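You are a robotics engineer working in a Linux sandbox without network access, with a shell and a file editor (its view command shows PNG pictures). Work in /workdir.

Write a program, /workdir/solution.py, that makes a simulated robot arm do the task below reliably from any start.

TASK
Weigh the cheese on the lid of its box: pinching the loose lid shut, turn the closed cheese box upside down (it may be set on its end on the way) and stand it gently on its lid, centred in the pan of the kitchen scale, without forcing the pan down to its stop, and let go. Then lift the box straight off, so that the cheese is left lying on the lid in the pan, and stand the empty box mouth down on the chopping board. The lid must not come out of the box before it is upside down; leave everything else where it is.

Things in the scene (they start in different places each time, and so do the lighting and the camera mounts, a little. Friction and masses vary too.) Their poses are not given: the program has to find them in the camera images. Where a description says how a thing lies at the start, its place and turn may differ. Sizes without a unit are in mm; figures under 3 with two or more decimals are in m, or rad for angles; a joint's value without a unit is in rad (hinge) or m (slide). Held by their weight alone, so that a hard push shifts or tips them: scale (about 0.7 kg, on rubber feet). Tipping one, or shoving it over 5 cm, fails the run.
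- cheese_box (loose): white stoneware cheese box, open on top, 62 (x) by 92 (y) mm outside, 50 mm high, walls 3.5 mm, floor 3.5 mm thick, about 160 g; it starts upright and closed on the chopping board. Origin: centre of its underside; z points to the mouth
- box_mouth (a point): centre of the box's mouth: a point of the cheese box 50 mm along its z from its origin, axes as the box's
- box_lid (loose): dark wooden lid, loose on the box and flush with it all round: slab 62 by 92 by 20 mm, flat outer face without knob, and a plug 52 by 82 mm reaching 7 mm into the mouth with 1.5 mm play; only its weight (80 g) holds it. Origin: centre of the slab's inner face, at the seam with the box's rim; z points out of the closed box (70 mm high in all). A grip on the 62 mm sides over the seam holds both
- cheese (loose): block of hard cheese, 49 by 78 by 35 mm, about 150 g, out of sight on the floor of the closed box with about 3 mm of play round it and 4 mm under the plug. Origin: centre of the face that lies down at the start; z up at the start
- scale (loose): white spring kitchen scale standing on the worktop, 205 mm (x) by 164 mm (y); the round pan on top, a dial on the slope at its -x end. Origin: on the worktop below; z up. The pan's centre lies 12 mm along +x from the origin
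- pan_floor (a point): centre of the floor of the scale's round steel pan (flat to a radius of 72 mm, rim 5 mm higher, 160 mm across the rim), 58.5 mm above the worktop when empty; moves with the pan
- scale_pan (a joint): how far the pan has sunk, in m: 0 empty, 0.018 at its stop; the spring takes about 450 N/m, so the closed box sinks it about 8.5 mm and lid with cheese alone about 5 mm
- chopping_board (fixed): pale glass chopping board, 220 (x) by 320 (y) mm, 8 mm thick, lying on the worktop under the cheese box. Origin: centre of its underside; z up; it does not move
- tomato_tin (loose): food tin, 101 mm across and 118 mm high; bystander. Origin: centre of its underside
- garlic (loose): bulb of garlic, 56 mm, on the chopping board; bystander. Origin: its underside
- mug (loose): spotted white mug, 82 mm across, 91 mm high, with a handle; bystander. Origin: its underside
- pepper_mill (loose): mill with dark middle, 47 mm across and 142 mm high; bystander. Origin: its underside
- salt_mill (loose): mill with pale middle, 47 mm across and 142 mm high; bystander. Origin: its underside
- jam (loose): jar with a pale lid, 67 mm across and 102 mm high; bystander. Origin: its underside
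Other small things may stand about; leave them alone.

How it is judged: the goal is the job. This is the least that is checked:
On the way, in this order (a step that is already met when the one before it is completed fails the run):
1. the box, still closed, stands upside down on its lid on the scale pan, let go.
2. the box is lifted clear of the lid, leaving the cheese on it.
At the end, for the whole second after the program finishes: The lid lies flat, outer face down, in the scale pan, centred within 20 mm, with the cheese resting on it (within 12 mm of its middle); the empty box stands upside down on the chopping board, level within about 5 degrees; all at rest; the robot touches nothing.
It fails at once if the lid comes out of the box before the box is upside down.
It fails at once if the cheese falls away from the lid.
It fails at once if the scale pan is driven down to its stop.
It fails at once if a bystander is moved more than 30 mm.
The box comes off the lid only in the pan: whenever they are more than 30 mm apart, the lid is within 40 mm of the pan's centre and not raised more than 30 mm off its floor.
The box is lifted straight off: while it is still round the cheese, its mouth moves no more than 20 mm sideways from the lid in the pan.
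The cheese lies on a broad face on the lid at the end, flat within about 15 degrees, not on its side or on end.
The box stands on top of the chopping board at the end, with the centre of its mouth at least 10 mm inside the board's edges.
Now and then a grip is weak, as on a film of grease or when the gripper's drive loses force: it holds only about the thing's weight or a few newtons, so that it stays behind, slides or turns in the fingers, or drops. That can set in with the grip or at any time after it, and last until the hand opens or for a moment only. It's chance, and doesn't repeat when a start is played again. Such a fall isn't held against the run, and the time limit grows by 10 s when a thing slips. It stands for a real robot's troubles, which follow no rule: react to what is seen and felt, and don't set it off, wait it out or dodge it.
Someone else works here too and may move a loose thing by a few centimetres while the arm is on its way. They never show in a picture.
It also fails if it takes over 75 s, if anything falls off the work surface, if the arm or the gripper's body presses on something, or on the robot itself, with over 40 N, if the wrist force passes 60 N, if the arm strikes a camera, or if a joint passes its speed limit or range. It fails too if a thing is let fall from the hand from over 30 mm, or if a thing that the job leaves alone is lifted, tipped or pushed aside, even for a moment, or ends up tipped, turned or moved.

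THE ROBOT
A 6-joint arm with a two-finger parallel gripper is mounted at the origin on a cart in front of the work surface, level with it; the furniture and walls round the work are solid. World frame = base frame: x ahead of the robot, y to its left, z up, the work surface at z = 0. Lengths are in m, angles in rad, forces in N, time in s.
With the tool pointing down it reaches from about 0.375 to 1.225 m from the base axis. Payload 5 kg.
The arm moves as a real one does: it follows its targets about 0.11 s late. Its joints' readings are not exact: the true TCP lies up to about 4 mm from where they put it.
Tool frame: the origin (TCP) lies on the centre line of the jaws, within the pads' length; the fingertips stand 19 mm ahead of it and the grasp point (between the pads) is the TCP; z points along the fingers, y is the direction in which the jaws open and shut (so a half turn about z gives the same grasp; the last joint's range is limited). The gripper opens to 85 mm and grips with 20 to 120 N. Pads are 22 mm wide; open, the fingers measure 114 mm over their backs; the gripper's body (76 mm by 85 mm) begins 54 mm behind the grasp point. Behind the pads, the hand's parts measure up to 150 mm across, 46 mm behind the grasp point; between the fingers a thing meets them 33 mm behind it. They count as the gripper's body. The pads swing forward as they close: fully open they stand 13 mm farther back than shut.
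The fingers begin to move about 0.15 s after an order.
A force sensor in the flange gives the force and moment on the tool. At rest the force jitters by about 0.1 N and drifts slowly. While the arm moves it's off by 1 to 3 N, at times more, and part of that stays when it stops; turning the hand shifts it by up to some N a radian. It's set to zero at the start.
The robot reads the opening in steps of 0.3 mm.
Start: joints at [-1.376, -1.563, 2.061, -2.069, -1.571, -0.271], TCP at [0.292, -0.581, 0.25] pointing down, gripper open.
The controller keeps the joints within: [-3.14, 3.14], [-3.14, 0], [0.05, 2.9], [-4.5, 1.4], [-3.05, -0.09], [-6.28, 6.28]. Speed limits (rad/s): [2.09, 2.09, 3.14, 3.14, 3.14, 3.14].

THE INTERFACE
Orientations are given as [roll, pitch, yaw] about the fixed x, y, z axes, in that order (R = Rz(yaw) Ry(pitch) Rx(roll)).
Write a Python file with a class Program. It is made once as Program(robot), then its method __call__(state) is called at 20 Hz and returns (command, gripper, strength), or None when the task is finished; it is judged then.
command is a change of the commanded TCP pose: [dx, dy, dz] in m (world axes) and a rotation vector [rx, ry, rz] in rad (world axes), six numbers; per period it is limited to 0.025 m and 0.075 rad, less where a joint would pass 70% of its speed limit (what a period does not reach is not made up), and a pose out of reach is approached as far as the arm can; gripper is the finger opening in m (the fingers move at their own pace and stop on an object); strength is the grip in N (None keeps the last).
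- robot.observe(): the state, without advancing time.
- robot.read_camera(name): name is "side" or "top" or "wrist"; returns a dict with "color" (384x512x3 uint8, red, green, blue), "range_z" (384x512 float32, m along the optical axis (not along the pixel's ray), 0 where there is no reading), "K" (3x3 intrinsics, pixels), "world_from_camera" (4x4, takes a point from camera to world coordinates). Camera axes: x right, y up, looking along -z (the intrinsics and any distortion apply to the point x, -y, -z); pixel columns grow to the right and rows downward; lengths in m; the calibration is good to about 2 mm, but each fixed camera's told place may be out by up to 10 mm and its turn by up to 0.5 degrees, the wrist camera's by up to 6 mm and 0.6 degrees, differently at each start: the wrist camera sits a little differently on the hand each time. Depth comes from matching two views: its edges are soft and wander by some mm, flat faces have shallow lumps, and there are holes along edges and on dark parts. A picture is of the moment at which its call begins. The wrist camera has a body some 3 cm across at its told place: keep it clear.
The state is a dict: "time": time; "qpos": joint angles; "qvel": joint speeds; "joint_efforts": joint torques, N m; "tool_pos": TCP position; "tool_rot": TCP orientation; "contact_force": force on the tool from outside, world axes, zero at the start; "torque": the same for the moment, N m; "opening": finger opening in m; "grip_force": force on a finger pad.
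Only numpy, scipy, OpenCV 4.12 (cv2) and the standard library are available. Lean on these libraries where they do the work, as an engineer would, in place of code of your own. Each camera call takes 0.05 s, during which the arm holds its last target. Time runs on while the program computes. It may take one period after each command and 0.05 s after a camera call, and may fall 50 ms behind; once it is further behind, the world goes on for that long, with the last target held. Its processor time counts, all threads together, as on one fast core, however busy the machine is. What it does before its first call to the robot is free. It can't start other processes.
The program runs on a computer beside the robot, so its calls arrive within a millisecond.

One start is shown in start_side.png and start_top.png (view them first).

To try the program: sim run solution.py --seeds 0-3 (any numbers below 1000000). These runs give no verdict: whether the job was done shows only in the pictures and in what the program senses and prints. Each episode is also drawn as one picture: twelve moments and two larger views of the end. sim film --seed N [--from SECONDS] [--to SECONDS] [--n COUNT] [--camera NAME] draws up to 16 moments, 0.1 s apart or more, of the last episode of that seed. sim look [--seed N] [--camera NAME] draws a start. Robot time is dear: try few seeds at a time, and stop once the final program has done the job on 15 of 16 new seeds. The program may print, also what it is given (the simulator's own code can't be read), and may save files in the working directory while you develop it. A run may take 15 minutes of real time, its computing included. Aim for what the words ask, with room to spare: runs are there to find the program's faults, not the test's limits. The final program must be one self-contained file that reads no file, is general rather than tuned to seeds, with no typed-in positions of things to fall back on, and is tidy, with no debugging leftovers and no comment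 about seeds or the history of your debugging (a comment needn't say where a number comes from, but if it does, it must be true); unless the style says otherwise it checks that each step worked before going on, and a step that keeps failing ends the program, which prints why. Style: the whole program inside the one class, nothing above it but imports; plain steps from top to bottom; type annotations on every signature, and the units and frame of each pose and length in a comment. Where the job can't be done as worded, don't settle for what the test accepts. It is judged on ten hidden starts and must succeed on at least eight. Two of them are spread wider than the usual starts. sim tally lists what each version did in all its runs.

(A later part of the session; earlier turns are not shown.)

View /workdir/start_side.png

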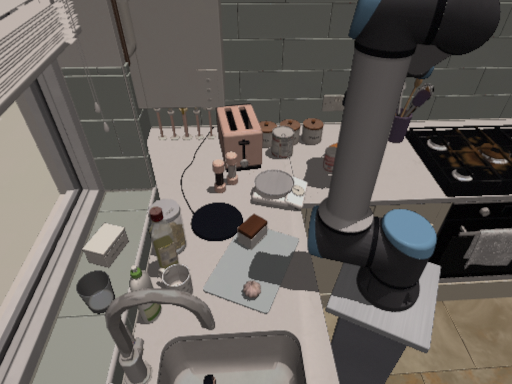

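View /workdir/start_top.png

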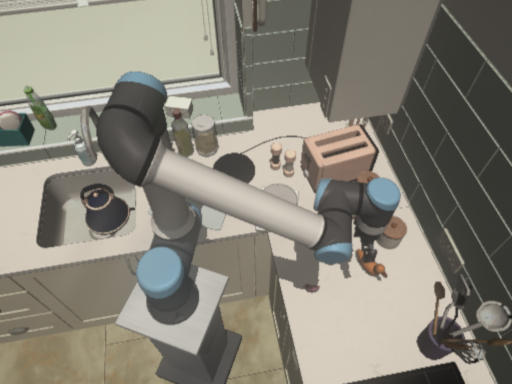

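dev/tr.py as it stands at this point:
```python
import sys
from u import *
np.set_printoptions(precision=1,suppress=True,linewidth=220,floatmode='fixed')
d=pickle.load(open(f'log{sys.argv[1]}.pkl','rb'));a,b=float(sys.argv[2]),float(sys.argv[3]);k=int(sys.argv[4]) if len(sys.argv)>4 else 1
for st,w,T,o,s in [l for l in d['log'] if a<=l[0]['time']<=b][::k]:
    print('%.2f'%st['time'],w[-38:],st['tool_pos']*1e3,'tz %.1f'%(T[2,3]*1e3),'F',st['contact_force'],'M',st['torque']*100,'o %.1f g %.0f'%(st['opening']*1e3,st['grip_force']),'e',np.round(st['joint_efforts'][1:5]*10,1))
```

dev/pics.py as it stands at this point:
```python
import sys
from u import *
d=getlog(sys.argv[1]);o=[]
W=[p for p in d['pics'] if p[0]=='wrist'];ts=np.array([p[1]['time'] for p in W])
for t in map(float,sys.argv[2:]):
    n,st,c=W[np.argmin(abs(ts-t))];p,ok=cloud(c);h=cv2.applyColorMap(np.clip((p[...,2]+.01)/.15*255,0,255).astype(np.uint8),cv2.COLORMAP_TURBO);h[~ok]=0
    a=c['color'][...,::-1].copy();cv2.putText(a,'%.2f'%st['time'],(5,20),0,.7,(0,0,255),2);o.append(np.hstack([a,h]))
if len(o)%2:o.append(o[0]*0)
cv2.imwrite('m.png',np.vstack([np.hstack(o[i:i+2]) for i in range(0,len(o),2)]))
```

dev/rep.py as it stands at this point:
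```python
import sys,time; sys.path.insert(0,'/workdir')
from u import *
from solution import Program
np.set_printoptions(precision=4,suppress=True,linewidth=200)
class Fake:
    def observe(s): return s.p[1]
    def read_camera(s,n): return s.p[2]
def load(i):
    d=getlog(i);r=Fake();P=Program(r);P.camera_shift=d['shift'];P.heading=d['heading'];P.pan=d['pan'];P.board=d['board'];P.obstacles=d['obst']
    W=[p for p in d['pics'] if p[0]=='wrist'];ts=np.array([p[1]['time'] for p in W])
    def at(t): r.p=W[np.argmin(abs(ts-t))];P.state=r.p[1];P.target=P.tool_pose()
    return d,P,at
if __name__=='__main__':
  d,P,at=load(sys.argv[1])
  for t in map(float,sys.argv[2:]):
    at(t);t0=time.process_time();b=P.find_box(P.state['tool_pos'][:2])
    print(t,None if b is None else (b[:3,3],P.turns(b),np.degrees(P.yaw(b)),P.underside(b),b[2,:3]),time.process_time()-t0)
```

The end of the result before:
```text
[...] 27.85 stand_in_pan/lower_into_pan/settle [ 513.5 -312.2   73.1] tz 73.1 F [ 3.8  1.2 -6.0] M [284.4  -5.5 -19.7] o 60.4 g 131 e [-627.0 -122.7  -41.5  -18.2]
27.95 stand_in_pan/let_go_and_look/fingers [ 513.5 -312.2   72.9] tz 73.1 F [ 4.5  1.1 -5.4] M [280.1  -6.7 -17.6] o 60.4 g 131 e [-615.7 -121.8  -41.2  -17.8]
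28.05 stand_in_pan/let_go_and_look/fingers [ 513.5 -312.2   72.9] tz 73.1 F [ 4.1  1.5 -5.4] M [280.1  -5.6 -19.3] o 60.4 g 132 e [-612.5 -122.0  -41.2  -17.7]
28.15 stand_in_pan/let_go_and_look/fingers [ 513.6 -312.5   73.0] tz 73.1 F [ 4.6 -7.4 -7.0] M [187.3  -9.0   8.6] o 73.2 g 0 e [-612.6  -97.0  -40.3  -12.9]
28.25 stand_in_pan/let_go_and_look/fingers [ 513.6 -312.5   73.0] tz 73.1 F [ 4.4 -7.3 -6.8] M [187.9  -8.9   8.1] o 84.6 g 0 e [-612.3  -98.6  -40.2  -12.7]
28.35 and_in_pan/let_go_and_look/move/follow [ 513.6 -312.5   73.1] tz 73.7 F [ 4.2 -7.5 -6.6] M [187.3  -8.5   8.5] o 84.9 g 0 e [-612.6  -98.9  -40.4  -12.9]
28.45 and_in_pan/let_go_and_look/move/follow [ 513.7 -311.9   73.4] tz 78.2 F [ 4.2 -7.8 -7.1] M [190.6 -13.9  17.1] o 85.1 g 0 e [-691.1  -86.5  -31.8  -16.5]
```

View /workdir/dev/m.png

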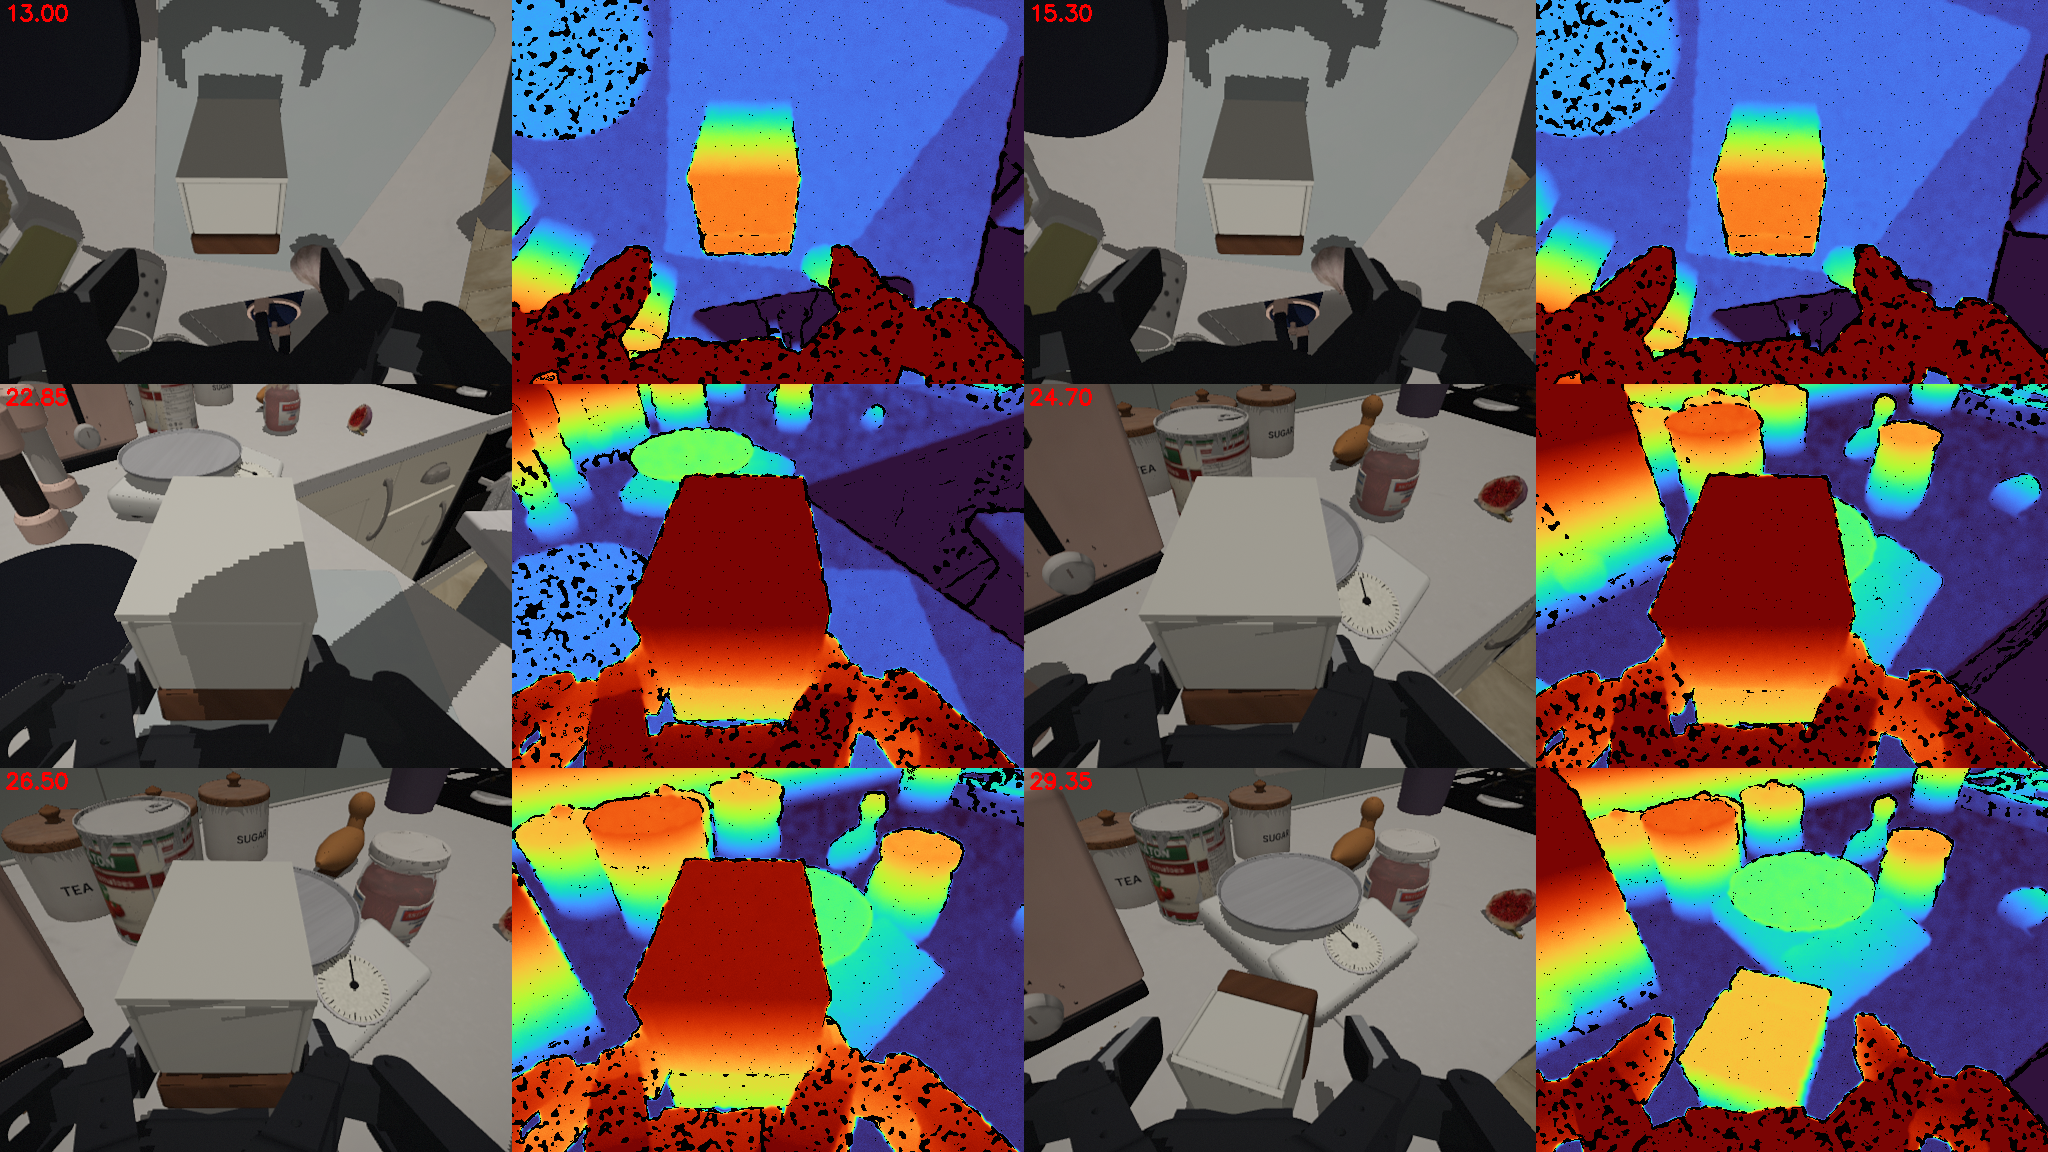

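```bash
cd /workdir/dev; python3 tr.py 1 21.3 24.6 2; cd ..; sim film --seed 0 --from 22.8 --to 25 --n 6 --camera top; sim tally
```

View /workdir/pics/part_0_0.png

```text
21.30 stand_in_pan/turn/follow [452.3 111.1  69.3] tz 60.0 F [ 3.4 -2.7 -7.9] M [180.7  -8.2   2.1] o 60.4 g 130 e [-258.8 -303.8  -26.5  -36.8]
21.45 stand_in_pan/turn/follow [452.7 111.3  61.0] tz 52.2 F [ 3.8 -5.3 -7.8] M [210.5  -7.5   3.4] o 60.4 g 130 e [-268.6 -289.8  -15.8  -42.5]
21.60 stand_in_pan/turn/follow [453.2 110.9  53.1] tz 45.4 F [ 4.5 -5.4 -8.2] M [236.2  -9.2   4.6] o 60.4 g 130 e [-324.8 -273.1  -10.0  -40.5]
21.75 stand_in_pan/turn/follow [453.7 110.4  46.2] tz 40.3 F [ 4.3 -4.6 -8.6] M [244.7 -12.2   6.5] o 60.4 g 131 e [-409.5 -250.8  -11.9  -32.5]
21.90 stand_in_pan/turn/follow [454.0 109.8  40.9] tz 37.5 F [ 4.1 -6.6 -8.8] M [260.9 -12.7   6.6] o 60.4 g 131 e [-505.5 -230.4  -21.1  -25.2]
22.05 stand_in_pan/move_box/move/follow [454.3 109.3  37.8] tz 38.8 F [ 4.2 -6.8 -9.6] M [274.0 -12.9   7.0] o 60.4 g 131 e [-603.4 -210.6  -35.3  -17.4]
22.15 stand_in_pan/move_box/move/follow [454.3 109.2  37.8] tz 59.1 F [  4.3  -7.1 -12.3] M [308.5 -14.3   9.6] o 60.4 g 131 e [-720.9 -223.8  -25.7  -20.3]
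22.30 stand_in_pan/move_box/move/follow [454.0 109.0  48.6] tz 86.4 F [  4.6  -6.3 -13.3] M [320.1 -10.8   3.8] o 60.4 g 130 e [-715.6 -260.7  -22.8  -25.3]
22.45 stand_in_pan/move_box/move/follow [454.2 109.1  73.1] tz 100.5 F [  3.9  -6.4 -11.5] M [299.3  -8.9   1.9] o 60.4 g 131 e [-538.2 -269.8  -32.9  -24.3]
22.60 stand_in_pan/settle [454.6 109.3  94.2] tz 100.6 F [ 3.0 -6.9 -9.1] M [272.3  -8.9   4.4] o 60.4 g 131 e [-368.5 -252.2  -40.1  -21.5]
22.75 stand_in_pan/settle [454.5 109.3 100.0] tz 100.6 F [  4.8  -7.1 -11.2] M [289.7 -11.9   9.2] o 60.4 g 131 e [-469.2 -267.3  -30.5  -22.0]
22.85 stand_in_pan/move_box/move/follow [454.4 109.2 100.4] tz 100.6 F [  5.0  -6.9 -11.4] M [294.3 -12.5   9.2] o 60.4 g 131 e [-494.1 -271.9  -28.6  -22.2]
23.00 stand_in_pan/move_box/move/follow [454.8 107.6 100.4] tz 100.6 F [  3.7  -6.1 -10.9] M [301.9 -10.1   4.4] o 60.4 g 131 e [-498.2 -253.8  -39.3  -27.1]
23.15 stand_in_pan/move_box/move/follow [457.5  96.8 100.4] tz 100.6 F [  4.0  -4.4 -10.6] M [306.0  -9.9   4.4] o 60.4 g 131 e [-481.9 -243.5  -44.4  -28.4]
23.30 stand_in_pan/move_box/move/follow [463.3  73.6 100.3] tz 100.6 F [ 4.3 -5.3 -9.5] M [304.3 -11.8   6.8] o 60.4 g 131 e [-452.3 -243.8  -49.0  -28.3]
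23.45 stand_in_pan/move_box/move/follow [471.1  41.2 100.1] tz 100.6 F [  2.9  -4.8 -10.3] M [309.6  -9.1   0.9] o 60.4 g 131 e [-405.0 -239.0  -64.4  -30.1]
23.60 stand_in_pan/move_box/move/follow [480.3   2.8  99.9] tz 100.6 F [  5.0  -3.7 -10.4] M [317.4  -5.8  -5.7] o 60.4 g 131 e [-347.6 -239.0  -83.5  -31.0]
23.75 stand_in_pan/move_box/move/follow [490.5 -39.5  99.8] tz 100.6 F [  2.4  -3.3 -10.2] M [316.6  -5.3  -7.0] o 60.4 g 131 e [-332.8 -244.5  -84.6  -28.6]
23.90 stand_in_pan/move_box/move/follow [500.9 -82.6 100.0] tz 100.6 F [ 5.4  0.4 -8.5] M [317.9 -16.6  22.7] o 60.4 g 132 e [-372.7 -219.4  -62.0  -28.5]
24.05 stand_in_pan/move_box/move/follow [ 510.5 -123.6  100.1] tz 100.6 F [ 3.6 -1.0 -9.8] M [310.2 -23.7  33.4] o 60.4 g 132 e [-498.8 -204.4  -39.0  -28.6]
24.20 stand_in_pan/move_box/move/follow [ 518.2 -157.4  100.1] tz 100.6 F [ 4.3 -2.8 -8.7] M [305.6  -6.5  -4.9] o 60.4 g 132 e [-554.3 -191.6  -35.7  -28.2]
24.35 stand_in_pan/move_box/move/follow [ 523.6 -181.0  100.2] tz 100.6 F [ 4.5 -3.8 -7.9] M [298.5 -10.3   2.2] o 60.4 g 131 e [-590.6 -168.7  -34.3  -28.6]
24.50 stand_in_pan/lower_into_pan/settle [ 526.1 -191.9  100.2] tz 100.6 F [ 4.4 -3.9 -9.1] M [302.5 -12.6   5.7] o 60.4 g 131 e [-585.9 -158.8  -39.1  -28.2]
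24.60 stand_in_pan/lower_into_pan/settle [ 526.4 -193.4  100.3] tz 100.6 F [ 4.7 -2.4 -8.7] M [310.4 -11.1   1.7] o 60.4 g 131 e [-563.0 -166.3  -44.8  -27.6]
picture: /workdir/pics/part_0_0.png
version 1, dev/cap.py: 1 runs, on seeds 0; peak wrist force 0 N, highest fall 0 mm, largest shift of a thing to be left alone 0 mm
version 2, dev/cap.py: 6 runs, on seeds 0-5; peak wrist force 1 N, highest fall 0 mm, largest shift of a thing to be left alone 1 mm
version 3, dev/dbg.py: 1 runs, on seeds 0; peak wrist force 9 N, highest fall 0 mm, largest shift of a thing to be left alone 1 mm
version 4, dev/dbg.py: 1 runs, on seeds 0; peak wrist force 12 N, highest fall 0 mm, largest shift of a thing to be left alone 1 mm
version 5, dev/dbg.py: 1 runs, on seeds 0; peak wrist force 20 N, highest fall 7 mm, largest shift of a thing to be left alone 57 mm
The program as it stands hasn't run.
```

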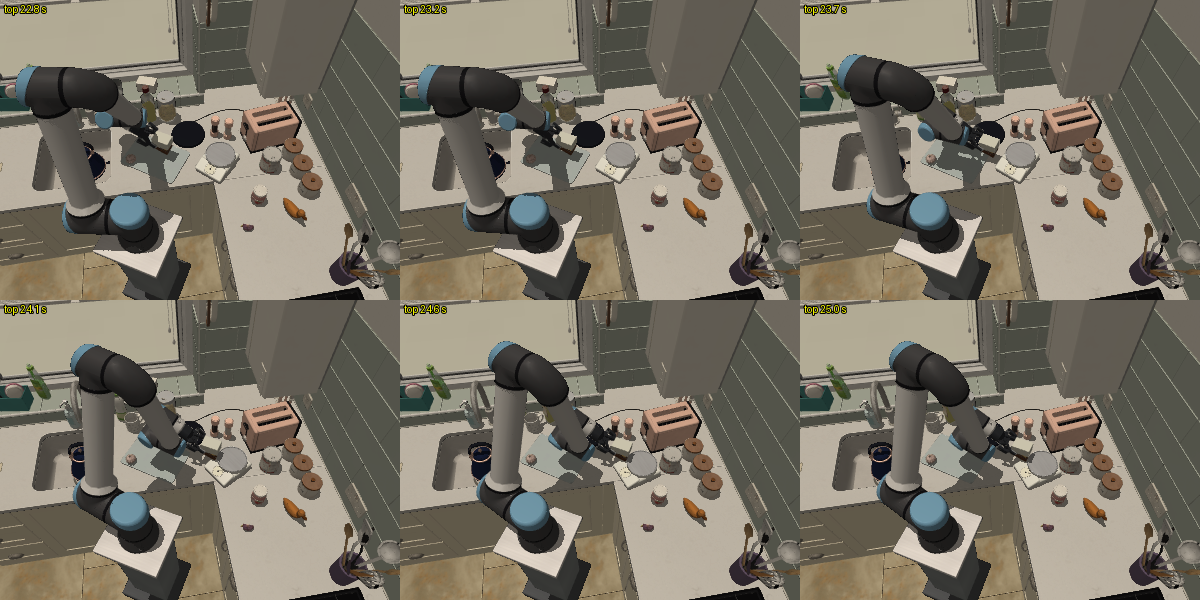

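```bash
cd /workdir; sim film --seed 0 --from 22.0 --to 24.4 --n 4 --camera top; python3 -c "
import cv2,numpy as np
a=cv2.imread('pics/part_0_0.png');print(a.shape)
h,w=a.shape[0]//2,a.shape[1]//2
o=[cv2.resize(a[r*h+160:r*h+290,c*w+180:c*w+390],None,fx=4,fy=4,interpolation=cv2.INTER_CUBIC) for r in(0,1) for c in(0,1)]
cv2.imwrite('dev/m2.png',np.vstack([np.hstack(o[:2]),np.hstack(o[2:])]))"; cd dev; python3 pics.py 1 18.9 19.4 20.5 21.3 22.0 23.5
```

View /workdir/dev/m2.png

View /workdir/dev/m.png

```text
picture: /workdir/pics/part_1_0.png
(600, 1200, 3)
```

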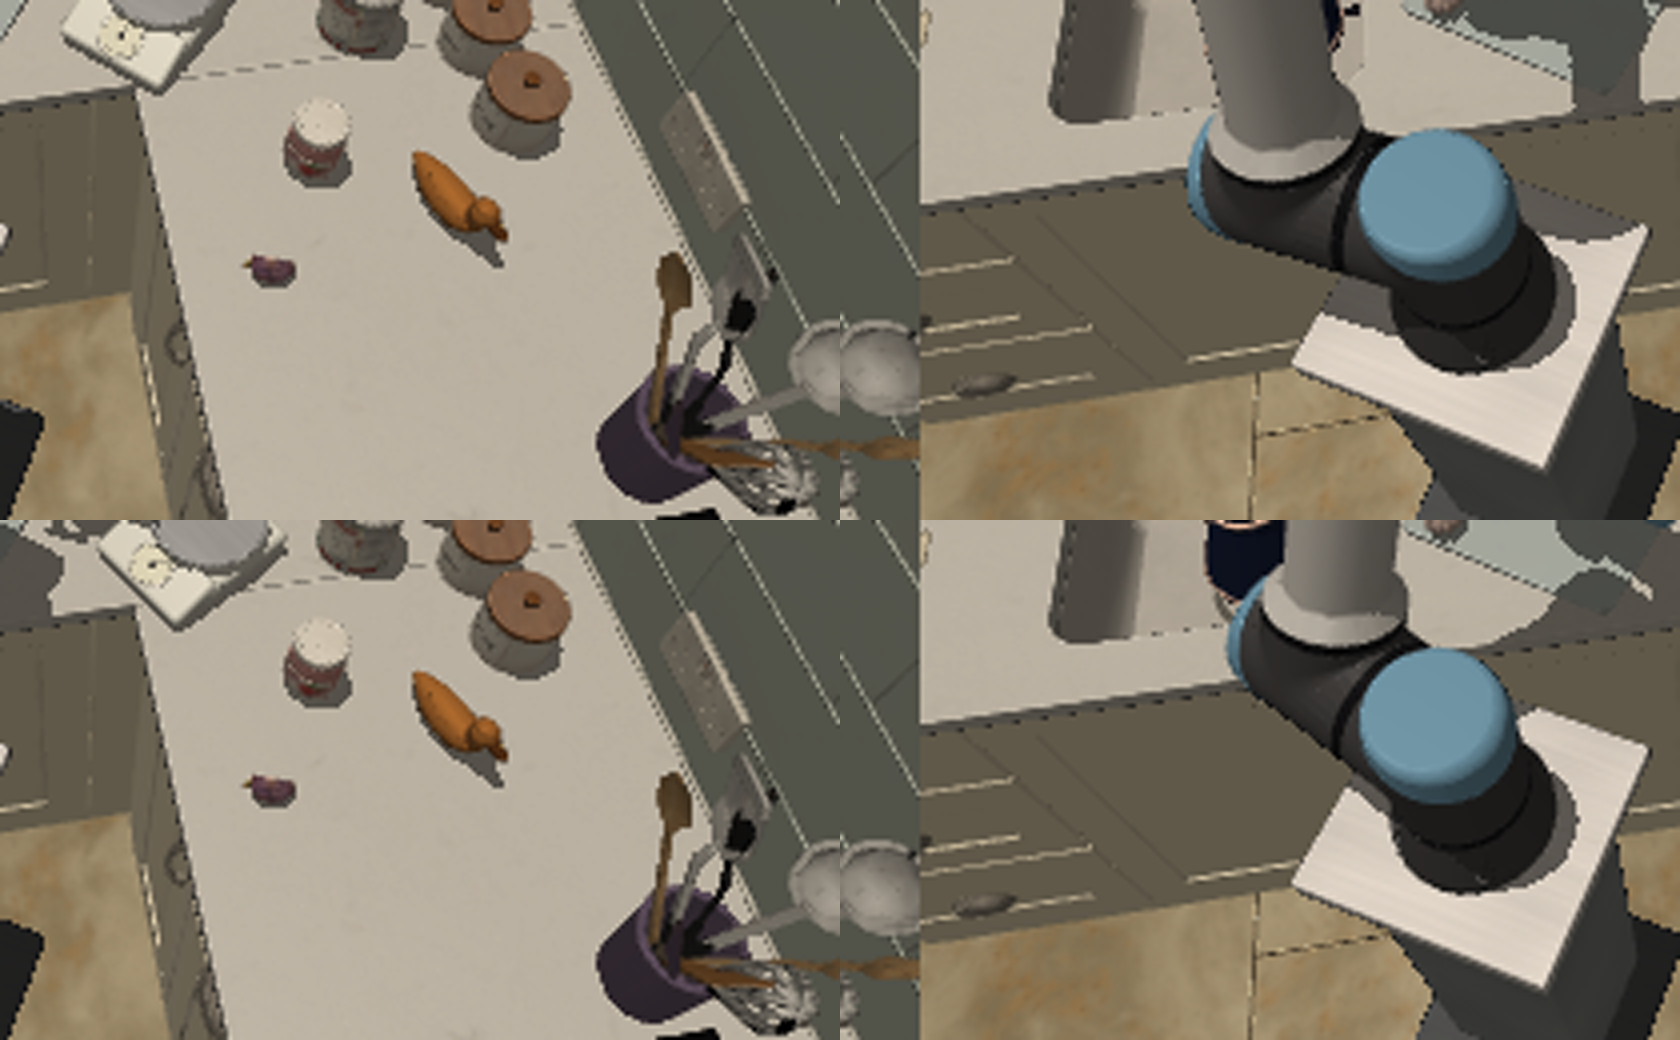

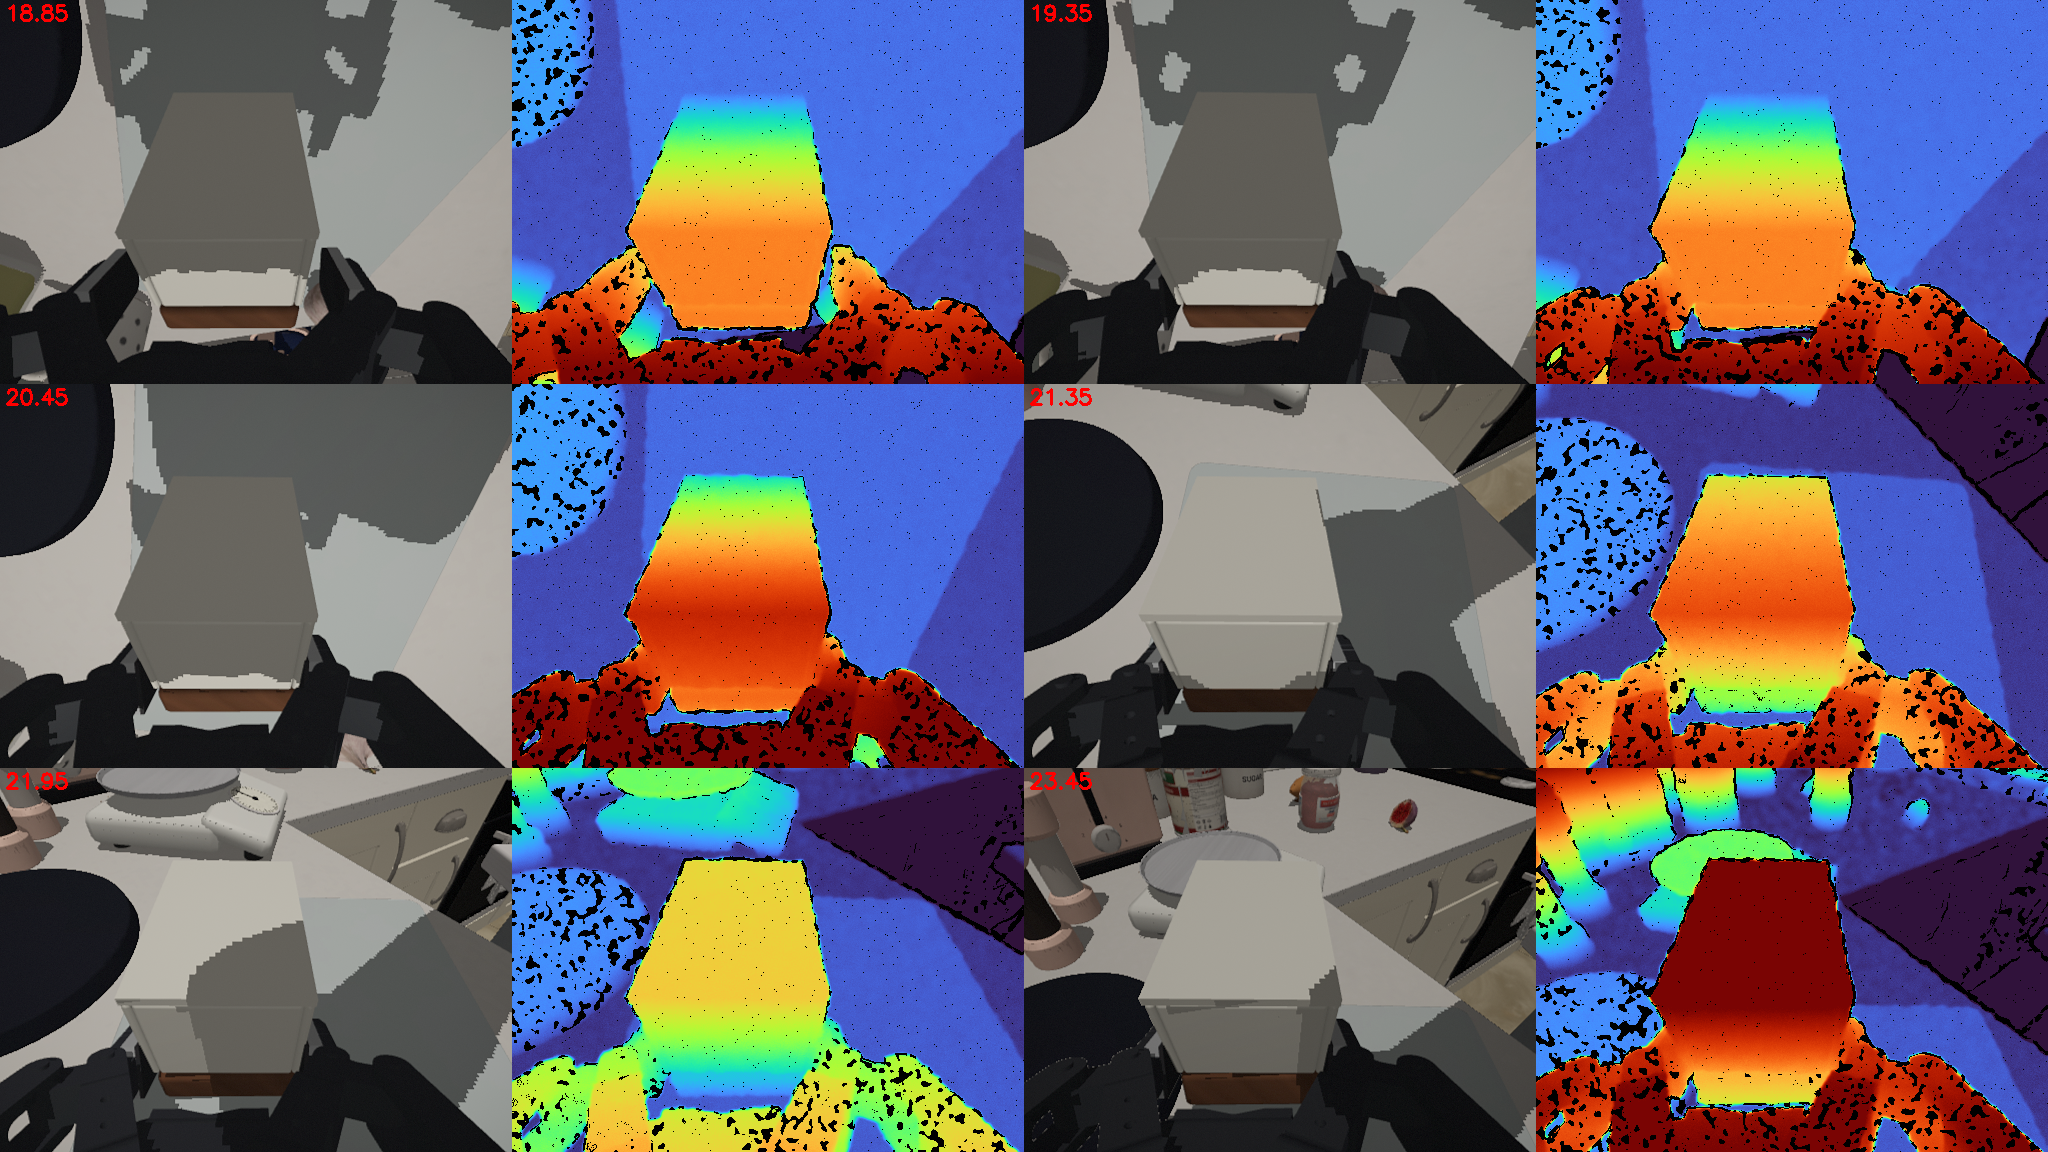

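```bash
cd /workdir/dev; cat > prof.py <<'E'
from rep import *
d,P,at=load(sys.argv[1]);ts=list(map(float,sys.argv[2:]));o=[]
ev=[e for e in d['ev'] if e[3] is not None];et=np.array([e[0] for e in ev])
for t in ts:
    at(t);p=P.wrist_picture()[0].reshape(-1,3);p=p[(abs(p[:,1])<.018)]
    H=ev[np.argmin(abs(et-t))][3];Hi=np.linalg.inv(H);l=P.transform(Hi,p)*1e3
    im=np.zeros((480,500,3),np.uint8);f=lambda y,z:(int(260+y*4),int(200+z*4))
    cv2.rectangle(im,f(-46,-35),f(46,35),(0,90,0));cv2.line(im,f(-46,15),f(46,15),(0,90,0))
    pad=P.transform(Hi,np.array([[11,0,13.2],[-11,0,13.2],[-11,0,-24.3],[11,0,-24.3]])/1e3)*1e3
    cv2.polylines(im,[np.array([f(a[1],a[2]) for a in pad])],True,(255,100,0))
    for a in l[np.isfinite(l[:,0])]:
        x,y=f(a[1],a[2])
        if 0<=x<500 and 0<=y<480: im[y,x]=255
    cv2.putText(im,'%.2f'%P.state['time'],(5,20),0,.7,(0,0,255),2);o.append(im)
while len(o)%3:o.append(o[0]*0)
cv2.imwrite('m.png',np.vstack([np.hstack(o[i:i+3]) for i in range(0,len(o),3)]))
E
python3 prof.py 1 19.4 21.3 21.9 22.3 22.9 23.6;python3 -c "
import cv2,numpy as np
a=cv2.imread('../pics/part_1_0.png');print(a.shape)
h,w=a.shape[0]//2,a.shape[1]//2
o=[cv2.resize(a[r*h+150:r*h+280,c*w+170:c*w+380],None,fx=4,fy=4,interpolation=cv2.INTER_CUBIC) for r in(0,1) for c in(0,1)]
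cv2.imwrite('m2.png',np.vstack([np.hstack(o[:2]),np.hstack(o[2:])]))"
```

View /workdir/dev/m.png

View /workdir/dev/m2.png

```text
(900, 1200, 3)
```

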